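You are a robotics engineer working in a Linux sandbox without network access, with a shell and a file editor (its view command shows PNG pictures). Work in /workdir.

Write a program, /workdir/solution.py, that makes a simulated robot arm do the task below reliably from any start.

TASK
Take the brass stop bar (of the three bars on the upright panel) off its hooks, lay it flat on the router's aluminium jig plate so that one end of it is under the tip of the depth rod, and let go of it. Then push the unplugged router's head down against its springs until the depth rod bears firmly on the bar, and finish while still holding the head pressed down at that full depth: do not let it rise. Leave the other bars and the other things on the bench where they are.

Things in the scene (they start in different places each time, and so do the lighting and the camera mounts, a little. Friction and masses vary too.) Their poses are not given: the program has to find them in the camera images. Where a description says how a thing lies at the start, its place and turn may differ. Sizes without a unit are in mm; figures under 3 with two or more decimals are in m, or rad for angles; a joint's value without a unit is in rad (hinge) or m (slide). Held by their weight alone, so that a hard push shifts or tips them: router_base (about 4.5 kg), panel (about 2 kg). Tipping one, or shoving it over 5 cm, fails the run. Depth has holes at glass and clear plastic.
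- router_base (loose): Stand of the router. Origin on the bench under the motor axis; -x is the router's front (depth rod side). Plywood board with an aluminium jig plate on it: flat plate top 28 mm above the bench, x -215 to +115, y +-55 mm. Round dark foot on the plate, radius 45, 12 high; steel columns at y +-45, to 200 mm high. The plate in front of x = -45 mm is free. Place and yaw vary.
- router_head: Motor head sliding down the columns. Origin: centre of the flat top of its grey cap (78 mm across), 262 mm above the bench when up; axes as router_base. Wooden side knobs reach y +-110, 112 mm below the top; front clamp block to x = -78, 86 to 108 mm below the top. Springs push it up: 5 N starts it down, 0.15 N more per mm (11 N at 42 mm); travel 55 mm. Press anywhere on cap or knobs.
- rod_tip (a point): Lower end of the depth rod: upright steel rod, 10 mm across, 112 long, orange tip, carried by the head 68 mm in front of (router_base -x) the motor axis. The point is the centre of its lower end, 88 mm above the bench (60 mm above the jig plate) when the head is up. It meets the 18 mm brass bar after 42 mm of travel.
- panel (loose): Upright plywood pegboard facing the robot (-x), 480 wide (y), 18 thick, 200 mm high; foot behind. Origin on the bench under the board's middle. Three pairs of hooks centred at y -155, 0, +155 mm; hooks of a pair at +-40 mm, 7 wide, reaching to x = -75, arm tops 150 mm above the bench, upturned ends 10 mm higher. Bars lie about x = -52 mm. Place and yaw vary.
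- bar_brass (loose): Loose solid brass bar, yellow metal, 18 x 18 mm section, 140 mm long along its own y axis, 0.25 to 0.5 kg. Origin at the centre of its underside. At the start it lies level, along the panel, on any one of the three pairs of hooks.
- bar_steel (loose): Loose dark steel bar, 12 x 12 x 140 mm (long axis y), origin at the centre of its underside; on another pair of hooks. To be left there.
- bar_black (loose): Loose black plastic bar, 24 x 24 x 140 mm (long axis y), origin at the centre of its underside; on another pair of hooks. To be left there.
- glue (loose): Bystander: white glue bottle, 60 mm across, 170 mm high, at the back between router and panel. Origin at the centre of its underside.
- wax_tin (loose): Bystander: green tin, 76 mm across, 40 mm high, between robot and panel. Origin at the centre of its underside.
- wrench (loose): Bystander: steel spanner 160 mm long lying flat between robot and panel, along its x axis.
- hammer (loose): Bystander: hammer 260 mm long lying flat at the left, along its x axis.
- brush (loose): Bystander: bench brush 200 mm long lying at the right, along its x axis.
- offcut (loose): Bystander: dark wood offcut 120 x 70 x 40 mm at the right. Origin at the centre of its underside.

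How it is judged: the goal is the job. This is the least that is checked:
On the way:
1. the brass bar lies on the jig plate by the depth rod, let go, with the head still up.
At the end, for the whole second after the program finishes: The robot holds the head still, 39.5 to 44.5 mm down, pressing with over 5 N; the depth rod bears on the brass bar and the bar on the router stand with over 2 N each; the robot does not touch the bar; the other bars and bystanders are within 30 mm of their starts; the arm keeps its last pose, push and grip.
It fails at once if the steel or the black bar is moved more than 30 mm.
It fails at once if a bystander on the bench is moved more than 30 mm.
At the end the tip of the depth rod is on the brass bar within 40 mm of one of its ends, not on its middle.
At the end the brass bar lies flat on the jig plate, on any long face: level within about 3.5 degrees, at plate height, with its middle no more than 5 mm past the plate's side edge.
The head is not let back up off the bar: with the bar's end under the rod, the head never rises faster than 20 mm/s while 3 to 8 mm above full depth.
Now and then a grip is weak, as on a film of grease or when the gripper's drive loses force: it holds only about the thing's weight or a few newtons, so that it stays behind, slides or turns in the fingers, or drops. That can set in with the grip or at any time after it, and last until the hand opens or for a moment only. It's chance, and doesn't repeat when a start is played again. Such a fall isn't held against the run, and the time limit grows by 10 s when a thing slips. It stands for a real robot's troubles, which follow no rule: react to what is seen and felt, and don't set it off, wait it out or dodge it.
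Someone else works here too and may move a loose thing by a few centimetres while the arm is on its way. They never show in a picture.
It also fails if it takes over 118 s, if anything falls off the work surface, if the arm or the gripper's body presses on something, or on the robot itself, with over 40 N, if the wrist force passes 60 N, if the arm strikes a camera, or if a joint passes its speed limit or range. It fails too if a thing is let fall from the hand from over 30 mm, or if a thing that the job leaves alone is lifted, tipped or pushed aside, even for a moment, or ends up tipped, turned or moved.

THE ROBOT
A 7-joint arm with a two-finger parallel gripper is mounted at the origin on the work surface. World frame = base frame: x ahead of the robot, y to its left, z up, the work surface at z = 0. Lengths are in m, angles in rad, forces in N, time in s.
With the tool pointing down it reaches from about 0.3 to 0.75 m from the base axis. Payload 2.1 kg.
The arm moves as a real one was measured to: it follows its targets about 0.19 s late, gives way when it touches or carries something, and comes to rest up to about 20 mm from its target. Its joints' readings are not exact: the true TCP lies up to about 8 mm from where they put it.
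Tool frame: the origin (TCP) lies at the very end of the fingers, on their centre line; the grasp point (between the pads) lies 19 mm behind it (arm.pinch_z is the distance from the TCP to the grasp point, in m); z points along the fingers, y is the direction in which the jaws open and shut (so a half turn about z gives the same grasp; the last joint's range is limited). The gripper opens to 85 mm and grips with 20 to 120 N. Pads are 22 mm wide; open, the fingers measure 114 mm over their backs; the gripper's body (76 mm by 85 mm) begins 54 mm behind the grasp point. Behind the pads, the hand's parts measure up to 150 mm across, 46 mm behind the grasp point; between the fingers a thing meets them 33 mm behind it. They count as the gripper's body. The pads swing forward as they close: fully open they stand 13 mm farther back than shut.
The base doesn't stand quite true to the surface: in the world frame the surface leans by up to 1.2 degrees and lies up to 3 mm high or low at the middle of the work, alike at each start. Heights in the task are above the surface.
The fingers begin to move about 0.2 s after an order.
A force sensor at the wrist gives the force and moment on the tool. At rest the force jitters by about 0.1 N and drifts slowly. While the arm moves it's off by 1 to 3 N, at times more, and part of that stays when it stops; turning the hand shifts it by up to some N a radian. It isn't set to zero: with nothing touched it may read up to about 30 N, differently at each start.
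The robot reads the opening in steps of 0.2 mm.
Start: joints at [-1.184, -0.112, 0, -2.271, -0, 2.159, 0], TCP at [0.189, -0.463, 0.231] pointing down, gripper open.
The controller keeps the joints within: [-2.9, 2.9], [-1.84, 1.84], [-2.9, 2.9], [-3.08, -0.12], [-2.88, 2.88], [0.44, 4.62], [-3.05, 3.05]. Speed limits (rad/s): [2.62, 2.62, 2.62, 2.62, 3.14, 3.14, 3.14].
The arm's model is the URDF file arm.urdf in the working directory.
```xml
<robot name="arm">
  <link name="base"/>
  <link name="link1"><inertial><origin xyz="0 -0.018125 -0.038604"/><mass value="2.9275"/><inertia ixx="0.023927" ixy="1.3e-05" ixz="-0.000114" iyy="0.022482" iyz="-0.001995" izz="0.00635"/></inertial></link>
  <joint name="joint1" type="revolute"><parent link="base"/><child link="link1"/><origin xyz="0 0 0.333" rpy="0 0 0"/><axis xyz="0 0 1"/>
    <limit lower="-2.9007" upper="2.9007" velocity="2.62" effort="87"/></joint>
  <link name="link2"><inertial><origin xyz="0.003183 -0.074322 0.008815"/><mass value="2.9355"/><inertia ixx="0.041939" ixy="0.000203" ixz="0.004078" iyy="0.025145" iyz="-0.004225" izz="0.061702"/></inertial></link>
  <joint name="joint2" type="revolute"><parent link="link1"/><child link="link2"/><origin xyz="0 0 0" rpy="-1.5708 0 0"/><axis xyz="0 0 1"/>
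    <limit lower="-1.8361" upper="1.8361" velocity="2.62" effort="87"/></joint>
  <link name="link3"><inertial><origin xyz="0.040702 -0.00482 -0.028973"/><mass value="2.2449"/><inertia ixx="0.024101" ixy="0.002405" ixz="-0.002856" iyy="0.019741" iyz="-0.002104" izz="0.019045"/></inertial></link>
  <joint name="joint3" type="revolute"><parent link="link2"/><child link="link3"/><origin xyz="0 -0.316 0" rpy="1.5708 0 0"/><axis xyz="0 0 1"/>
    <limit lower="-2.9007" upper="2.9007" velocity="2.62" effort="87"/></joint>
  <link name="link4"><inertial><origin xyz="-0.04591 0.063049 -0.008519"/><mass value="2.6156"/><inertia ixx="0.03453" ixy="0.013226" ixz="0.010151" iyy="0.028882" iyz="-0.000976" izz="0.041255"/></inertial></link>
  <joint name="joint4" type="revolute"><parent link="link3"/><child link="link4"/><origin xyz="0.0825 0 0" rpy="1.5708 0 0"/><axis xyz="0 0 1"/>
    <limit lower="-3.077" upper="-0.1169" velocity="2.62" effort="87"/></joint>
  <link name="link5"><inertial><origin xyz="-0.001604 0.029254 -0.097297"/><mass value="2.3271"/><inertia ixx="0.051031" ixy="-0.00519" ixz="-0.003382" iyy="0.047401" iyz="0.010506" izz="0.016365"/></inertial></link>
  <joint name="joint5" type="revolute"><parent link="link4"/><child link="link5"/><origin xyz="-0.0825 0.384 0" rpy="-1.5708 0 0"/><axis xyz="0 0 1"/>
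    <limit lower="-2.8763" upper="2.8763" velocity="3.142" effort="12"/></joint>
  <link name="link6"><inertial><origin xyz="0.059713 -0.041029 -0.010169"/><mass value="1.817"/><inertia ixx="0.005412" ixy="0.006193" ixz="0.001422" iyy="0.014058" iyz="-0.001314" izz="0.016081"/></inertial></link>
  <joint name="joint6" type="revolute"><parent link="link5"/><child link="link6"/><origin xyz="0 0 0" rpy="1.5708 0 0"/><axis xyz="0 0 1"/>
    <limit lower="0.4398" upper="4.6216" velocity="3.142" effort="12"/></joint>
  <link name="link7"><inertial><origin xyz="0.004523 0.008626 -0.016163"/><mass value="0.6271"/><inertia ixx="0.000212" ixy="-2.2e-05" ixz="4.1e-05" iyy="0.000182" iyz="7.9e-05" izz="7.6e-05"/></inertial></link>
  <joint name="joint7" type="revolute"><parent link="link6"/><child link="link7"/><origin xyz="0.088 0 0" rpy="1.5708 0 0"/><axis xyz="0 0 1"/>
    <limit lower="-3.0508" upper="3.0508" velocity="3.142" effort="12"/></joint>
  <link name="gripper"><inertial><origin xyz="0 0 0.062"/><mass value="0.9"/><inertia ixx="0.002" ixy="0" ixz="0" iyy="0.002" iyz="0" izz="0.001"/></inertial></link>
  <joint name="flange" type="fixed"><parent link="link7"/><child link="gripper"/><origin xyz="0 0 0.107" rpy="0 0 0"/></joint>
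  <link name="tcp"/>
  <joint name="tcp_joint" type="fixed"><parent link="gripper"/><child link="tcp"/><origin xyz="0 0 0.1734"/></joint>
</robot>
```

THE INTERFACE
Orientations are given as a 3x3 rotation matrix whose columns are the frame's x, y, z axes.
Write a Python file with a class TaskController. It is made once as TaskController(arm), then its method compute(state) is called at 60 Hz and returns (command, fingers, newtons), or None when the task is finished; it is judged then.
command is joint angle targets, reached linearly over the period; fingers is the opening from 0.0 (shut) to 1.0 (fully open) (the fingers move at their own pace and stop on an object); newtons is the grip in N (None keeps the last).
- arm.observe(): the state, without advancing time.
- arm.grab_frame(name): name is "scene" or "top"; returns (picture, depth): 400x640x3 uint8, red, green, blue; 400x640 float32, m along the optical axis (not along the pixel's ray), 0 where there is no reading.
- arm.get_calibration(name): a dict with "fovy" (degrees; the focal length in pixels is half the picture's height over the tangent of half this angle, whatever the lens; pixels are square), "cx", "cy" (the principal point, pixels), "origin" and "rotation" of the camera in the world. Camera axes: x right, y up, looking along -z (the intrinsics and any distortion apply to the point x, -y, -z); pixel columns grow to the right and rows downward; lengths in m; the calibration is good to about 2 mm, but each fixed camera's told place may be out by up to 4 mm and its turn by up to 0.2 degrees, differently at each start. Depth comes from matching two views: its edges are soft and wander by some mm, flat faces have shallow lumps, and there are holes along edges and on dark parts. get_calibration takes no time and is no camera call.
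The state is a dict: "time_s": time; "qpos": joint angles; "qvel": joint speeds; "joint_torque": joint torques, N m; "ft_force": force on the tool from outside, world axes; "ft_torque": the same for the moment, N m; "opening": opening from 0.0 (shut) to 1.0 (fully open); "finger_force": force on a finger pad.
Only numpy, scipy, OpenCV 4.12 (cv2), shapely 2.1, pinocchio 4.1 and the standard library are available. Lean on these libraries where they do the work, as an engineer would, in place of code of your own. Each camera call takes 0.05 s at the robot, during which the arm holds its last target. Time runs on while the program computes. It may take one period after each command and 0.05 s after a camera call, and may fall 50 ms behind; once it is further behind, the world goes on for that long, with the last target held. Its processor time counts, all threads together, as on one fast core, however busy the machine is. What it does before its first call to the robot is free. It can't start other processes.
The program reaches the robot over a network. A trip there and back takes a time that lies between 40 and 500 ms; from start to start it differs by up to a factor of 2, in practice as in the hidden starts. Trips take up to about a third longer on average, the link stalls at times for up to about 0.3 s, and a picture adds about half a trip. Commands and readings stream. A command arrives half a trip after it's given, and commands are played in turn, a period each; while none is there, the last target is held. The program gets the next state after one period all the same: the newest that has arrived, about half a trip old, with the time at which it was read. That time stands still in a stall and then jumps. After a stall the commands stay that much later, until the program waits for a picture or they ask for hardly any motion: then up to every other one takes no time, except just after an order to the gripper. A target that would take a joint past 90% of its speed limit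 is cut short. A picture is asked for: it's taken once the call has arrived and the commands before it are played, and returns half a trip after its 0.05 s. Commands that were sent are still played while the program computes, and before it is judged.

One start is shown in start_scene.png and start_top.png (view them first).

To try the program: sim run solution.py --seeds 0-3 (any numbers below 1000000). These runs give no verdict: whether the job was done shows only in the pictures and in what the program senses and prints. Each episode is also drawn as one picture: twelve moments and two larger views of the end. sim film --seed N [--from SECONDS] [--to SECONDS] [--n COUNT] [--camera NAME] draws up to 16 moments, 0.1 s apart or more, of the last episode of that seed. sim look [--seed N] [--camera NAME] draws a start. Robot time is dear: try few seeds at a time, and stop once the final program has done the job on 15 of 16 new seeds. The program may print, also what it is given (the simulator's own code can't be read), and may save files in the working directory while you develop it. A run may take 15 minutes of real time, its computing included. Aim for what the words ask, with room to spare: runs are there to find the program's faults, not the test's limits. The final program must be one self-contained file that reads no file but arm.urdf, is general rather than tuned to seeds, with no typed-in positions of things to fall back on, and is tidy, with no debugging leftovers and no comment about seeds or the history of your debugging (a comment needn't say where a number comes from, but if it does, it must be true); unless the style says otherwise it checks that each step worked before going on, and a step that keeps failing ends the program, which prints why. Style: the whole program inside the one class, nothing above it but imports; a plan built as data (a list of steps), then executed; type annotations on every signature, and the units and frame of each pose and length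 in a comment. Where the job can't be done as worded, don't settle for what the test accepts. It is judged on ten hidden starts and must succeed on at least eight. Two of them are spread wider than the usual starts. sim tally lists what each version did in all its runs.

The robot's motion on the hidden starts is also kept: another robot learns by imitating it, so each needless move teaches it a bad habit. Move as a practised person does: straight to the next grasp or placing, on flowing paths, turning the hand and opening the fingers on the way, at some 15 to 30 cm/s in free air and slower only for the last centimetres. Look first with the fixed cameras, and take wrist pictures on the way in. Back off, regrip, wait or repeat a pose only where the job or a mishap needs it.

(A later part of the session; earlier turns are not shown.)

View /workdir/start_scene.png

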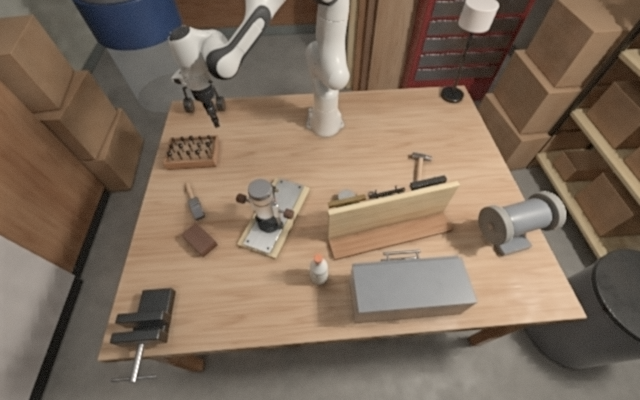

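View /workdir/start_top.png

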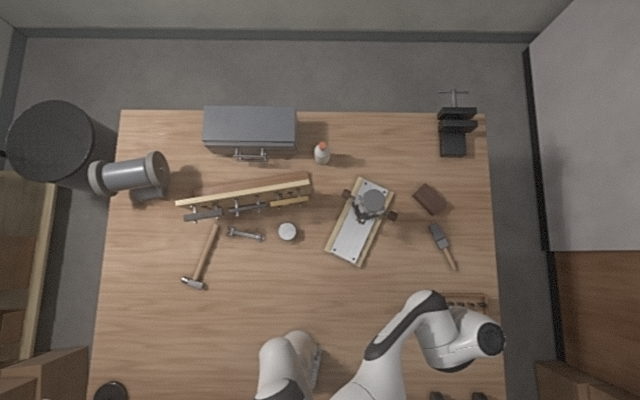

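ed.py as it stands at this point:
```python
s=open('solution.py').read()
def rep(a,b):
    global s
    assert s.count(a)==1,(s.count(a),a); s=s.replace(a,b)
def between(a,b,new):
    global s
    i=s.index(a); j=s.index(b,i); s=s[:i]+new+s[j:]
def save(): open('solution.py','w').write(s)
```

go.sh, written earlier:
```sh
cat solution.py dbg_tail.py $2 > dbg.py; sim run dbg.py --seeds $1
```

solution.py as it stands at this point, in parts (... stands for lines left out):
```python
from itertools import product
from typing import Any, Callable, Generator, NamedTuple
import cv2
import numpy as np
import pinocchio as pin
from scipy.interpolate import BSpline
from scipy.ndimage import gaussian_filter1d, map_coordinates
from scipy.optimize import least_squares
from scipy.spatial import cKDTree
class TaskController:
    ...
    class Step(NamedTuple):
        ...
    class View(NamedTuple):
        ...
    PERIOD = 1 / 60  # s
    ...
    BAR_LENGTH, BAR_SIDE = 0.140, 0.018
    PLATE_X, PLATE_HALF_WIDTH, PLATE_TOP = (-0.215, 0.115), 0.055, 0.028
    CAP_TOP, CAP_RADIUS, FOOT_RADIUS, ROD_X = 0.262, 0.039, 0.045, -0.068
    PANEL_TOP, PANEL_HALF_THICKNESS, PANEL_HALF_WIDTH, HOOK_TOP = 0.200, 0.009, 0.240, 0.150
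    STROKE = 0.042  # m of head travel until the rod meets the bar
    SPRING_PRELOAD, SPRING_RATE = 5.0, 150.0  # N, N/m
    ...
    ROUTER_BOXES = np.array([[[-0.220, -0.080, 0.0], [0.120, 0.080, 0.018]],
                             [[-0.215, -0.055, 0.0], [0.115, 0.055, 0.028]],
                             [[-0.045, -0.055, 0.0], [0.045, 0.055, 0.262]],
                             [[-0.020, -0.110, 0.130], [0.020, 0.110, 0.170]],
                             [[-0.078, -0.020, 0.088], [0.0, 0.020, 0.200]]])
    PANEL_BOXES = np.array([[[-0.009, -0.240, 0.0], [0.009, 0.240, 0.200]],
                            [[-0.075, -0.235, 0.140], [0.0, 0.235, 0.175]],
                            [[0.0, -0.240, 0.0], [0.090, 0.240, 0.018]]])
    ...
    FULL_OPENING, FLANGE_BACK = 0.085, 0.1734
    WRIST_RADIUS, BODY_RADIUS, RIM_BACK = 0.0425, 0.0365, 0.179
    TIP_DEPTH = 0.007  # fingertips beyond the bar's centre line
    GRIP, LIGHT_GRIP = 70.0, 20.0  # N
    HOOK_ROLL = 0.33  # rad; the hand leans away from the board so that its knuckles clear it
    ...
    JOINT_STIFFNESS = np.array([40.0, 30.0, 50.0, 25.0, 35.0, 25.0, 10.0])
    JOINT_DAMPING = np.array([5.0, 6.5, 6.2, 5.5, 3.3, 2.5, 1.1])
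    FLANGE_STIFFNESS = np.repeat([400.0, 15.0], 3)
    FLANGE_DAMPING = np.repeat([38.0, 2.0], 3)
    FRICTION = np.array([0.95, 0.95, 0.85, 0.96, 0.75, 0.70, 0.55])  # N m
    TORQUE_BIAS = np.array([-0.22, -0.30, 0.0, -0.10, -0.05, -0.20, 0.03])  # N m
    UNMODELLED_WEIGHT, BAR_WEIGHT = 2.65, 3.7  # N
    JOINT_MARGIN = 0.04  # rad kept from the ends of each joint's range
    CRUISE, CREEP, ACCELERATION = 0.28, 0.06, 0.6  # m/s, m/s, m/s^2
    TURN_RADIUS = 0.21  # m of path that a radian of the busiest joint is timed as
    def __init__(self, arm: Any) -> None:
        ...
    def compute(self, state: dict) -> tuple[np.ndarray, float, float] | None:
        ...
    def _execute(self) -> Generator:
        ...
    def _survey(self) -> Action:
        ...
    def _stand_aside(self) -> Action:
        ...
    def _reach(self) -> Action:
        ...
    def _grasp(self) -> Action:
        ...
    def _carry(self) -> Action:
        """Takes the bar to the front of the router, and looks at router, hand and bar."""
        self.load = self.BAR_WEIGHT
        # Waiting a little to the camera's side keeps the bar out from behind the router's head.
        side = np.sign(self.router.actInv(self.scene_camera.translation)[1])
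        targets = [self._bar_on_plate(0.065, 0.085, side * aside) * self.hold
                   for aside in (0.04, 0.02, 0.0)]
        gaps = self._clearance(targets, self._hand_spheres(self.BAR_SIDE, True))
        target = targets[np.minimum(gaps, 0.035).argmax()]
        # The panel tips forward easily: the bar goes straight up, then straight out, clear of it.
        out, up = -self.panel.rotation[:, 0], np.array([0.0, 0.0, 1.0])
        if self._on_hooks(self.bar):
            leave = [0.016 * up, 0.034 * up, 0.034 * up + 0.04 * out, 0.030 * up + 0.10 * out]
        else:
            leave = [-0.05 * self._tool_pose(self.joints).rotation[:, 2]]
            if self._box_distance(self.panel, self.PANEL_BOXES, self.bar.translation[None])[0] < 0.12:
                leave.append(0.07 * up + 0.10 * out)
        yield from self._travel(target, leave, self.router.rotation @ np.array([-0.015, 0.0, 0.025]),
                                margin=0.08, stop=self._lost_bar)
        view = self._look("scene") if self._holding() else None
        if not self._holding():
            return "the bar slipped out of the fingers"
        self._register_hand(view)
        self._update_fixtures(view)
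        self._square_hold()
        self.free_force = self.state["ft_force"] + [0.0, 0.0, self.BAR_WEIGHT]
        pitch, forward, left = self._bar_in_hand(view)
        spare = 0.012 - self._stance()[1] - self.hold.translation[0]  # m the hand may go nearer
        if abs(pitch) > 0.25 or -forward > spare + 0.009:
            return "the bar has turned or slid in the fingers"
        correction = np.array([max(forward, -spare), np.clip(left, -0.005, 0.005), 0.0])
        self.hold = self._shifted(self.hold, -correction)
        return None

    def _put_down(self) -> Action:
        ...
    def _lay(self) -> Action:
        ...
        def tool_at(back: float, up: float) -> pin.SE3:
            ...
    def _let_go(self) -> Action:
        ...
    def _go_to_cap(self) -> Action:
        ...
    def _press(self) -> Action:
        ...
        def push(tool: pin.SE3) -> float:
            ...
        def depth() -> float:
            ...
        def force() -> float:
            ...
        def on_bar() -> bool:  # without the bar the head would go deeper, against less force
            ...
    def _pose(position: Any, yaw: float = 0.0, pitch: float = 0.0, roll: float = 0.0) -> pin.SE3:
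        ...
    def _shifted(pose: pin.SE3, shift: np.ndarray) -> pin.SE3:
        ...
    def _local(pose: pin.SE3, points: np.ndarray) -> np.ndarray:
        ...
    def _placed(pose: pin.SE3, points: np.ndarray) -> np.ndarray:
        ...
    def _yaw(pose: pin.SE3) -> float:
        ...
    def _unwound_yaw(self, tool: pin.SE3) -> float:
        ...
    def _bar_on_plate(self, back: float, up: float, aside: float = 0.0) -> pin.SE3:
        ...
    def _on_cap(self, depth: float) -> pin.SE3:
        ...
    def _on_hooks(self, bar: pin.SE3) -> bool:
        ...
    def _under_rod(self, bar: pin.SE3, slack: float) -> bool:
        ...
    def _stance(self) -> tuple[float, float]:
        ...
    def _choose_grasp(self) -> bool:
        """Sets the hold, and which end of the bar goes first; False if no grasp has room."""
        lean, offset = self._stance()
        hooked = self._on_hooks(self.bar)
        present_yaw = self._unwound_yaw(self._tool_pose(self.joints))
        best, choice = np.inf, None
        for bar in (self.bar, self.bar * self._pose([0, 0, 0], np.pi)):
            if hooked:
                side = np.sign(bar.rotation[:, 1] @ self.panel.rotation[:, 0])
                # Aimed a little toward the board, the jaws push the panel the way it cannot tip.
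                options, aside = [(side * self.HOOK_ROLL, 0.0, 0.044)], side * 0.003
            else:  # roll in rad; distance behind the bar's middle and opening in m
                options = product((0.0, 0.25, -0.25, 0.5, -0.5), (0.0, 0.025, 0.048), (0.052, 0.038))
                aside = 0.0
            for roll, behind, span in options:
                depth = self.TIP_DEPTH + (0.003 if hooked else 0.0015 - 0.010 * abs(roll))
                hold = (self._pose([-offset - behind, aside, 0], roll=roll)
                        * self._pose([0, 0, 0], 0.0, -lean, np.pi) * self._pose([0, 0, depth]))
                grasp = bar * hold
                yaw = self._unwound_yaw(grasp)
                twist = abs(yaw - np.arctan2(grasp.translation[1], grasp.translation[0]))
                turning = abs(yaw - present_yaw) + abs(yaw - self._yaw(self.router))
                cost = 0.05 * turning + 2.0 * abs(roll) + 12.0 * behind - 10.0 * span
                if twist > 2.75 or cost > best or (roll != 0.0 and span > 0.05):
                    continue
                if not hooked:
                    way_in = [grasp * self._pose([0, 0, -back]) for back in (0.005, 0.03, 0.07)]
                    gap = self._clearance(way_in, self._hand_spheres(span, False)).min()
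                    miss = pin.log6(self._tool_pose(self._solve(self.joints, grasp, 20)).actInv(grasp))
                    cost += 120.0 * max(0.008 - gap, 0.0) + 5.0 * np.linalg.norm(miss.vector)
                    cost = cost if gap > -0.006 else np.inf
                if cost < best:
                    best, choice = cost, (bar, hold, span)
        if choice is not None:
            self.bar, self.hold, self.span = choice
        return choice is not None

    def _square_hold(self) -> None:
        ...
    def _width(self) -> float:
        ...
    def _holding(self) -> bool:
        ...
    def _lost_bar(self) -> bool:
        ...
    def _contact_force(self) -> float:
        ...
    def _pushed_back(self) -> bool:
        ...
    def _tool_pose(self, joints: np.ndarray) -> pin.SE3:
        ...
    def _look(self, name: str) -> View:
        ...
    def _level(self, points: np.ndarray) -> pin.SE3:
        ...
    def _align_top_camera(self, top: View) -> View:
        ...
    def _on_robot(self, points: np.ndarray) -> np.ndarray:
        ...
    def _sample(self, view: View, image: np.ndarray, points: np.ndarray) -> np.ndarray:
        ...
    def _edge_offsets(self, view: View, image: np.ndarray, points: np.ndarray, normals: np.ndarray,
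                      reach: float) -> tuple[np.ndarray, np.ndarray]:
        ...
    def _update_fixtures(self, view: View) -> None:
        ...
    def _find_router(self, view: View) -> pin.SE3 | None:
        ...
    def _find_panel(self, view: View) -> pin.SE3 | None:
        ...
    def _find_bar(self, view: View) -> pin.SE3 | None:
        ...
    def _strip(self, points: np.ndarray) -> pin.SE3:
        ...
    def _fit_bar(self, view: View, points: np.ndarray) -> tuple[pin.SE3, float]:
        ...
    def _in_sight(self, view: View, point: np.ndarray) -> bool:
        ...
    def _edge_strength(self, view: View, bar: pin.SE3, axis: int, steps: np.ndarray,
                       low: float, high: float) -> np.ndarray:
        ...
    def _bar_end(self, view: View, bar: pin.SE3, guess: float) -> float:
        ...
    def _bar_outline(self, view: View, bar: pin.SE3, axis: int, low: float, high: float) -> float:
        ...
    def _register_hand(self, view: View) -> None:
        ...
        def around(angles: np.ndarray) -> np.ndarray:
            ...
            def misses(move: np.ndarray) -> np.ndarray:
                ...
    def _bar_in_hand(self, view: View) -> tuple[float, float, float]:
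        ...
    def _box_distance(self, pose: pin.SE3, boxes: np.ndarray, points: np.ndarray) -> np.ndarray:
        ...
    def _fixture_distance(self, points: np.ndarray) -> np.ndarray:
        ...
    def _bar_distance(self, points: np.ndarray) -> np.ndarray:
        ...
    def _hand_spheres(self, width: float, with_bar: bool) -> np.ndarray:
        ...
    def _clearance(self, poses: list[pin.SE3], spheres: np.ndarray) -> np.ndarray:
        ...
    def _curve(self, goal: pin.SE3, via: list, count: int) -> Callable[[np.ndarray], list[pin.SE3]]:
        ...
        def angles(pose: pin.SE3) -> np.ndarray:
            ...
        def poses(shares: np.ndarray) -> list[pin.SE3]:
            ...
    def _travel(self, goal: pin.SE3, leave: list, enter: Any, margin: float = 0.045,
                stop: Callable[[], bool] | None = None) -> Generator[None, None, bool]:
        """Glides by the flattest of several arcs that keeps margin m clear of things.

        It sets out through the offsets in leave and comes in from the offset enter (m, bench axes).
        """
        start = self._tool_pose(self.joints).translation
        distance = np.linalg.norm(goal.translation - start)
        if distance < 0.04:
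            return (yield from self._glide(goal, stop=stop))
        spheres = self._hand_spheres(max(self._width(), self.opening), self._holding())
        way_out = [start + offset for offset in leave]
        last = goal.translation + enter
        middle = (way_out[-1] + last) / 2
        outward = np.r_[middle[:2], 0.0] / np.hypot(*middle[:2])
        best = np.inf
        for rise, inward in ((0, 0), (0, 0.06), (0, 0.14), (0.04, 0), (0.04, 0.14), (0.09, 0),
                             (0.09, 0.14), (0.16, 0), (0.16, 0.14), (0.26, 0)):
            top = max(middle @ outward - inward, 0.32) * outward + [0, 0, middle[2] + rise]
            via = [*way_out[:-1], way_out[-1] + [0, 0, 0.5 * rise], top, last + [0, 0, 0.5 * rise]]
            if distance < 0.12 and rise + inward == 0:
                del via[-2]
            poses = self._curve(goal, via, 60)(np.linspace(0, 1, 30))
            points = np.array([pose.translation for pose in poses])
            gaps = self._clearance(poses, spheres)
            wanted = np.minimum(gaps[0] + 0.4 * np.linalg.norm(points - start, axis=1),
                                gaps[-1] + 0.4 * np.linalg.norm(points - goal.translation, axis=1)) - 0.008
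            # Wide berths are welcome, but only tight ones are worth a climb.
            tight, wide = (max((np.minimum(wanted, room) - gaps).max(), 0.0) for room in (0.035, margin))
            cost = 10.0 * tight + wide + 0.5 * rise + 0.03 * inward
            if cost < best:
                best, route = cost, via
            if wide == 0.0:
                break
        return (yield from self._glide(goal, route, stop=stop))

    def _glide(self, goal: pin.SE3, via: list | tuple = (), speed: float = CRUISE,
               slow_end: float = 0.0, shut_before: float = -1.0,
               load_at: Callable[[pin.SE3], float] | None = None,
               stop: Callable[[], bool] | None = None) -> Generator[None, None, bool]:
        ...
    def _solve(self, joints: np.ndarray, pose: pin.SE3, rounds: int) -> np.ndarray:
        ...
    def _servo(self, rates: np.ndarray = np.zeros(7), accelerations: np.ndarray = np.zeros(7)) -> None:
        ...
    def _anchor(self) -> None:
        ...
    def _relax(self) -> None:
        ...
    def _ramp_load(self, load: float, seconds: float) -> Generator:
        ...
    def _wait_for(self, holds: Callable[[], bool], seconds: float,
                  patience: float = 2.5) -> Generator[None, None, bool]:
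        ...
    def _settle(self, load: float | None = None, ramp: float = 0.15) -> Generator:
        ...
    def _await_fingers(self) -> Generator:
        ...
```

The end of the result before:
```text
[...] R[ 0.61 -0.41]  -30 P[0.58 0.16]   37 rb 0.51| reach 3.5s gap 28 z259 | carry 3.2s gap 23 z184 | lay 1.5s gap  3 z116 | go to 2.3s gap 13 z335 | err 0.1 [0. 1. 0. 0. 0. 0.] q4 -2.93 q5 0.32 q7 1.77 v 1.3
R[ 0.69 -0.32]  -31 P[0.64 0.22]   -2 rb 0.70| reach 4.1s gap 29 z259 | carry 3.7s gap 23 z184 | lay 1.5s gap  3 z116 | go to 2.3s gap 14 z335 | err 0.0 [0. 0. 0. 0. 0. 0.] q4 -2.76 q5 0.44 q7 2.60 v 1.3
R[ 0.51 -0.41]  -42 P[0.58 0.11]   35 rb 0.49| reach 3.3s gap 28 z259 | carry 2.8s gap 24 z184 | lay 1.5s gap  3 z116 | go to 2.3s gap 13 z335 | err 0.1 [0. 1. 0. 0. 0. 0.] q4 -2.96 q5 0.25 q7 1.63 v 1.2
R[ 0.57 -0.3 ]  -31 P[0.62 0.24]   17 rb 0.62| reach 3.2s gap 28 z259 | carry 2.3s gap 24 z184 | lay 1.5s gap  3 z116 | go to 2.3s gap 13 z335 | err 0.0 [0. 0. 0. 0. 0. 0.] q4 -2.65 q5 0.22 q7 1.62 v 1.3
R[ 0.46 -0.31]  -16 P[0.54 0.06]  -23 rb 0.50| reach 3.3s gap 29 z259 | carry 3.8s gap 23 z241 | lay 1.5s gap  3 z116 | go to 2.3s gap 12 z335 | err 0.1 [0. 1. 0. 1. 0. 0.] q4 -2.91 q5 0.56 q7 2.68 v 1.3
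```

```bash
cd /workdir; python3 - <<'E'
from ed import *
between('''                twist = abs(yaw - np''','''                if cost < best:
                    best, choice''','''                turning = abs(yaw - present_yaw) + abs(yaw - self._yaw(self.router))
                cost = 0.05 * turning + 2.0 * abs(roll) + 12.0 * behind - 10.0 * span
                if cost > best or (roll != 0.0 and span > 0.05):
                    continue
                if not hooked:
                    way_in = [grasp * self._pose([0, 0, -back]) for back in (0.005, 0.03, 0.07)]
                    gap = self._clearance(way_in, self._hand_spheres(span, False)).min()
                    if gap < -0.006:
                        continue
                    cost += 120.0 * max(0.008 - gap, 0.0)
                joints = self.joints.copy()
                joints[0] = np.arctan2(grasp.translation[1], grasp.translation[0])
                joints[4], joints[6] = 0.0, joints[0] - yaw
                joints = self._solve(joints, grasp, 15)
                miss = pin.log6(self._tool_pose(joints).actInv(grasp)).vector
                cost += 5.0 * np.linalg.norm(miss) + 10.0 * max(abs(joints[6]) - 2.7, 0.0)
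''')
rep('''        spare = 0.012 - self._stance()[1] - self.hold.translation[0]  # m the hand may go nearer
''','''        lean, offset = self._stance()
        spare = 0.007 + 0.04 * lean - offset - self.hold.translation[0]  # m the hand may go nearer
''')
save()
E
python3 kin.py 0 45 | awk '{print $(NF-2)}' | sort | tail -3;  python3 kin.py 1 60 | grep -v "err 0.[0-2]"; sh go.sh 21-28 | grep -v "rest err\|let go\|go to cap: $" | cut -c 1-190
```

```text
2.57
2.60
2.68
R[ 0.54 -0.41]  -10 P[0.45 0.07]  -31 rb 0.33| reach 3.0s gap 29 z259 | carry 4.2s gap 17 z204 | lay 1.5s gap  3 z116 | go to 2.3s gap 14 z335 | err 0.4 [0. 1. 0. 0. 0. 0.] q4 -3.04 q5 0.51 q7 2.56 v 1.3
seed 21: ran (21.49 s, 0.27 s of it while the program computed)
  peaks (forces smoothed over 0.04 s; joint_speed as a share of its limit): {'wrist_N': 21.26, 'joint_speed': 0.44}
  printed:
    1.0 survey: R[506.1 -376.1 0.0 | [  0.    0.  -31.7]] P[602.9 202.2 0.0 | [ 0.  -0.   6.7]] B[555.7 194.5 159.0 | [ 0.  -0.  96.1]]
        seen [-50.2 -3.5 159.0 | [  0.    0.  -89.6]]
    5.4 reach: bar on panel [-47.6 -2.9 159.0 | [  0.    0.  -90.6]]
    7.3 grasp: err [ 0.  -0.4  0.6] w 18.6 ff 69 hold [1.3 0.0 -5.4 | [-180.    -7.7    0. ]] dF [ 0.3 -0.3 -2.3]
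        router moved [9.0 0.1 0.0 | [ 0.  -0.   0.1]]
        in hand pitch -0.04 fwd -9.5 left -1.0
    11.1 carry: w 18.6 hold [10.8 1.0 -5.4 | [-180.    -7.7    0. ]] dF [ 0.   0.  -3.7]
    13.3 lay: dF [-6.9  4.2  5.3] bar [-126.2 -0.8 37.5 | [0.1 0.6 0.1]]
        seen [-122.3 4.9 37.0 | [ 0.  -0.   0.8]]
    19.8 press: tool [-0.8 -0.4 40.3 | [0.2 0.  0.2]] dF [-0.2 -0.1 21.2]
    Done: the head is held down with the rod on the bar.
    saved 31
seed 22: ran (19.95 s, 0.28 s of it while the program computed)
  peaks (forces smoothed over 0.04 s; joint_speed as a share of its limit): {'wrist_N': 20.02, 'joint_speed': 0.44}
  printed:
    0.7 survey: R[581.1 -362.7 0.0 | [  0.   0. -14.]] P[596.2 269.1 0.0 | [ 0. -0.  7.]] B[565.2 117.8 159.0 | [ 0.  -0.  96.1]]
        seen [-51.1 -150.0 159.0 | [  0.    0.  -90.7]]
    4.5 reach: bar on panel [-49.1 -148.3 159.0 | [  0.    0.  -90.8]]
    6.5 grasp: err [ 0.  -0.4  0.6] w 18.5 ff 69 hold [1.3 0.0 -5.4 | [-180.    -7.6    0. ]] dF [ 0.1  0.  -1.7]
        in hand pitch 0.00 fwd -2.5 left 3.0
    10.3 carry: w 18.3 hold [3.7 -3.0 -5.4 | [-180.    -7.6    0. ]] dF [ 0.   0.  -3.7]
    12.3 lay: dF [-1.2  0.8  2.2] bar [-121.3 0.4 35.9 | [ 0.   0.2 -0.1]]
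        seen [-119.7 0.0 37.0 | [ 0.  -0.   0.9]]
    18.4 press: tool [-0.8 -0.7 42.7 | [0.2 0.  0.1]] dF [ 0.4 -0.1 20.2]
    Done: the head is held down with the rod on the bar.
    saved 28
seed 23: ran (21.23 s, 0.2 s of it while the program computed)
  peaks (forces smoothed over 0.04 s; joint_speed as a share of its limit): {'wrist_N': 21.31, 'joint_speed': 0.44}; upsets: ['router_base was moved 27 mm at 10.3 s']
  printed:
    0.9 survey: R[561.9 -269.9 0.0 | [  0.    0.  -31.2]] P[543.2 181.8 0.0 | [  0.    0.  -15.3]] B[498.0 193.7 159.0 | [   0.     0.  -104.1]]
        seen [-48.8 0.7 159.0 | [ 0.  -0.  96.6]]
    5.0 reach: bar on panel [-47.0 0.7 159.0 | [  0.    0.  -88.7]]
    6.9 grasp: err [-0.5 -0.8  0.3] w 18.6 ff 69 hold [1.8 0.0 -5.7 | [-180.    -8.1    0. ]] dF [ 0.2  0.1 -2. ]
        router moved [9.9 25.2 0.0 | [ 0.   0.  -0.2]]
        in hand pitch -0.04 fwd -9.9 left 0.5
    11.1 carry: w 18.6 hold [11.6 -0.5 -5.7 | [-180.    -8.1    0. ]] dF [ 0.   0.  -3.7]
    13.3 lay: dF [-2.5  1.5  3.6] bar [-122.3 -0.3 38.3 | [0.1 0.  0.1]]
        seen [-111.3 -0.6 37.0 | [ 0.   0.  -1.1]]
    19.6 press: tool [0.1 0.1 39.9 | [0.1 0.1 0. ]] dF [ 0.   0.2 21. ]
    Done: the head is held down with the rod on the bar.
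    saved 30
seed 24: ran (19.82 s, 0.19 s of it while the program computed)
  peaks (forces smoothed over 0.04 s; joint_speed as a share of its limit): {'wrist_N': 20.96, 'joint_speed': 0.46}; upsets: ['router_base was moved 35 mm at 9.2 s']
  printed:
    0.9 survey: R[629.8 -338.9 0.0 | [  0.    0.  -18.6]] P[477.4 260.5 0.0 | [ 0. -0. 15.]] B[469.4 103.7 159.0 | [  0.   -0.  104.3]]
        seen [-50.7 -152.7 159.0 | [  0.    0.  -90.8]]
    4.5 reach: bar on panel [-48.2 -151.9 159.0 | [  0.    0.  -90.9]]
    6.3 grasp: err [ 0.5 -0.2  0.6] w 18.5 ff 68 hold [1.3 0.0 -5.4 | [-180.    -7.5    0. ]] dF [-0.  -0.  -2.6]
        router moved [-23.4 -23.4 0.0 | [ 0.   0.  -0.4]]
        in hand pitch -0.04 fwd -1.4 left 1.0
    9.8 carry: w 18.5 hold [2.7 -1.0 -5.4 | [-180.    -7.5    0. ]] dF [ 0.   0.  -3.7]
    11.9 lay: dF [-2.2  1.7  3.1] bar [-120.6 1.4 35.7 | [ 0.   0.  -0.5]]
        seen [-119.3 3.3 37.0 | [ 0.  -0.   1.4]]
    18.2 press: tool [-1.4 -0.0 40.8 | [0.1 0.2 0.1]] dF [ 0.3 -0.4 20.8]
    Done: the head is held down with the rod on the bar.
    saved 29
seed 25: ran (20.43 s, 0.25 s of it while the program computed)
  peaks (forces smoothed over 0.04 s; joint_speed as a share of its limit): {'wrist_N': 21.01, 'joint_speed': 0.45}
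  printed:
    0.8 survey: R[493.6 -376.8 0.0 | [  0.   0. -23.]] P[516.5 138.9 0.0 | [ 0.  -0.  20.5]] B[416.8 266.1 159.0 | [  0.   -0.  111.6]]
        seen [-50.4 156.2 159.0 | [  0.    0.  -90.4]]
    4.8 reach: bar on panel [-48.9 154.3 159.0 | [  0.    0.  -88.7]]
    6.6 grasp: err [ 0.4 -0.3  0.4] w 18.5 ff 69 hold [1.3 0.0 -5.5 | [-180.    -7.6    0. ]] dF [-0.2 -0.7 -0.9]
        in hand pitch -0.08 fwd -8.2 left 1.0
    10.7 carry: w 18.5 hold [9.5 -1.0 -5.5 | [-180.    -7.6    0. ]] dF [ 0.   0.  -3.7]
    12.7 lay: dF [-2.7  1.8  3. ] bar [-121.0 -0.1 34.9 | [-0.   0.3  0.1]]
        seen [-115.4 3.5 37.0 | [ 0.   0.  -0.1]]
    18.9 press: tool [-0.5 -0.1 40.8 | [0.2 0.1 0.1]] dF [ 0.3 -0.1 21. ]
    Done: the head is held down with the rod on the bar.
    saved 34
seed 26: ran (18.7 s, 0.2 s of it while the program computed)
  peaks (forces smoothed over 0.04 s; joint_speed as a share of its limit): {'wrist_N': 20.2, 'joint_speed': 0.43}
  printed:
    0.6 survey: R[481.0 -359.1 0.0 | [  0.    0.  -11.9]] P[536.0 217.4 0.0 | [ 0.  -0.  10.8]] B[517.7 55.4 159.0 | [  0.   -0.  100.3]]
        seen [-49.0 -155.3 159.0 | [  0.   0. -89.]]
    4.1 reach: bar on panel [-48.1 -155.4 159.0 | [  0.    0.  -90.4]]
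    5.8 grasp: err [ 0.3 -0.3  0.6] w 18.5 ff 68 hold [1.3 0.0 -5.4 | [-180.    -7.5    0. ]] dF [-0.1 -0.3 -2.1]
        in hand pitch 0.04 fwd -2.7 left 1.0
    9.3 carry: w 18.5 hold [4.0 -1.0 -5.4 | [-180.    -7.5    0. ]] dF [ 0.   0.  -3.7]
    11.3 lay: dF [-3.5  2.6  3.8] bar [-120.0 0.1 37.1 | [-0.1  0.2 -0.1]]
        seen None
    17.2 press: tool [-0.8 -0.7 42.5 | [ 0.2 -0.   0.1]] dF [-0.1 -0.  20.4]
    Done: the head is held down with the rod on the bar.
    saved 32
seed 27: ran (21.8 s, 0.28 s of it while the program computed)
  peaks (forces smoothed over 0.04 s; joint_speed as a share of its limit): {'wrist_N': 20.66, 'joint_speed': 0.44}; upsets: ['router_base was moved 32 mm at 10.2 s']
  printed:
    1.1 survey: R[595.6 -242.2 0.0 | [  0.    0.  -24.3]] P[512.4 235.9 0.0 | [ 0.  -0.  20.8]] B[462.5 227.3 159.0 | [  0.   -0.  110.9]]
        seen [-51.0 5.0 159.0 | [  0.    0.  -89.9]]
    5.4 reach: bar on panel [-49.6 8.1 159.0 | [  0.    0.  -89.9]]
    7.3 grasp: err [ 0.3 -0.3  0.5] w 18.5 ff 69 hold [1.3 0.0 -5.5 | [-180.    -7.6    0. ]] dF [-0.   0.1 -2.2]
        router moved [-31.2 5.3 0.0 | [ 0.   0.  -0.1]]
        in hand pitch -0.04 fwd 0.0 left 1.5
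    11.0 carry: w 18.5 hold [1.3 -1.5 -5.5 | [-180.    -7.6    0. ]] dF [ 0.   0.  -3.7]
    13.2 lay: dF [-2.2  0.8  3.9] bar [-120.7 -0.1 33.7 | [0.  0.2 0. ]]
        seen [-120.9 0.9 37.0 | [ 0.  -0.   0.8]]
    20.1 press: tool [-0.8 0.0 41.5 | [ 0. -0. -0.]] dF [-0.   0.7 20.6]
    Done: the head is held down with the rod on the bar.
    saved 35
seed 28: ran (19.18 s, 0.2 s of it while the program computed)
  peaks (forces smoothed over 0.04 s; joint_speed as a share of its limit): {'wrist_N': 20.75, 'joint_speed': 0.43}
  printed:
    0.8 survey: R[558.2 -310.3 0.0 | [  0.    0.  -33.5]] P[520.9 157.4 0.0 | [ 0.   0.  -8.6]] B[451.3 21.6 159.0 | [  0.   0. -98.]]
        seen [-42.9 -142.0 159.0 | [ 0. -0. 90.]]
    4.3 reach: bar on panel [-48.4 -143.7 159.0 | [  0.    0.  -89.2]]
    6.0 grasp: err [ 0.2 -0.5  0.3] w 18.5 ff 69 hold [1.4 0.0 -5.7 | [-180.    -7.6    0. ]] dF [-0.  -0.4 -0.9]
        in hand pitch 0.00 fwd 5.0 left 2.0
    9.4 carry: w 18.5 hold [-3.6 -2.0 -5.7 | [-180.    -7.6    0. ]] dF [ 0.   0.  -3.7]
    11.4 lay: dF [-1.6  1.4  3.1] bar [-121.2 0.1 36.5 | [0.  0.1 0. ]]
        seen [-119.2 0.5 37.0 | [ 0.   0.  -0.4]]
    17.6 press: tool [-0.7 0.1 41.3 | [ 0.1  0.  -0. ]] dF [ 0.7  1.1 20.7]
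    Done: the head is held down with the rod on the bar.
    saved 33
seed 21 drawn, picture: /workdir/pics/film_45_21.png
seed 22 drawn, picture: /workdir/pics/film_45_22.png
seed 23 drawn, picture: /workdir/pics/film_45_23.png
seed 24 drawn, picture: /workdir/pics/film_45_24.png
seed 25 drawn, picture: /workdir/pics/film_45_25.png
seed 26 drawn, picture: /workdir/pics/film_45_26.png
seed 27 drawn, picture: /workdir/pics/film_45_27.png
seed 28 drawn, picture: /workdir/pics/film_45_28.png
8 run
```

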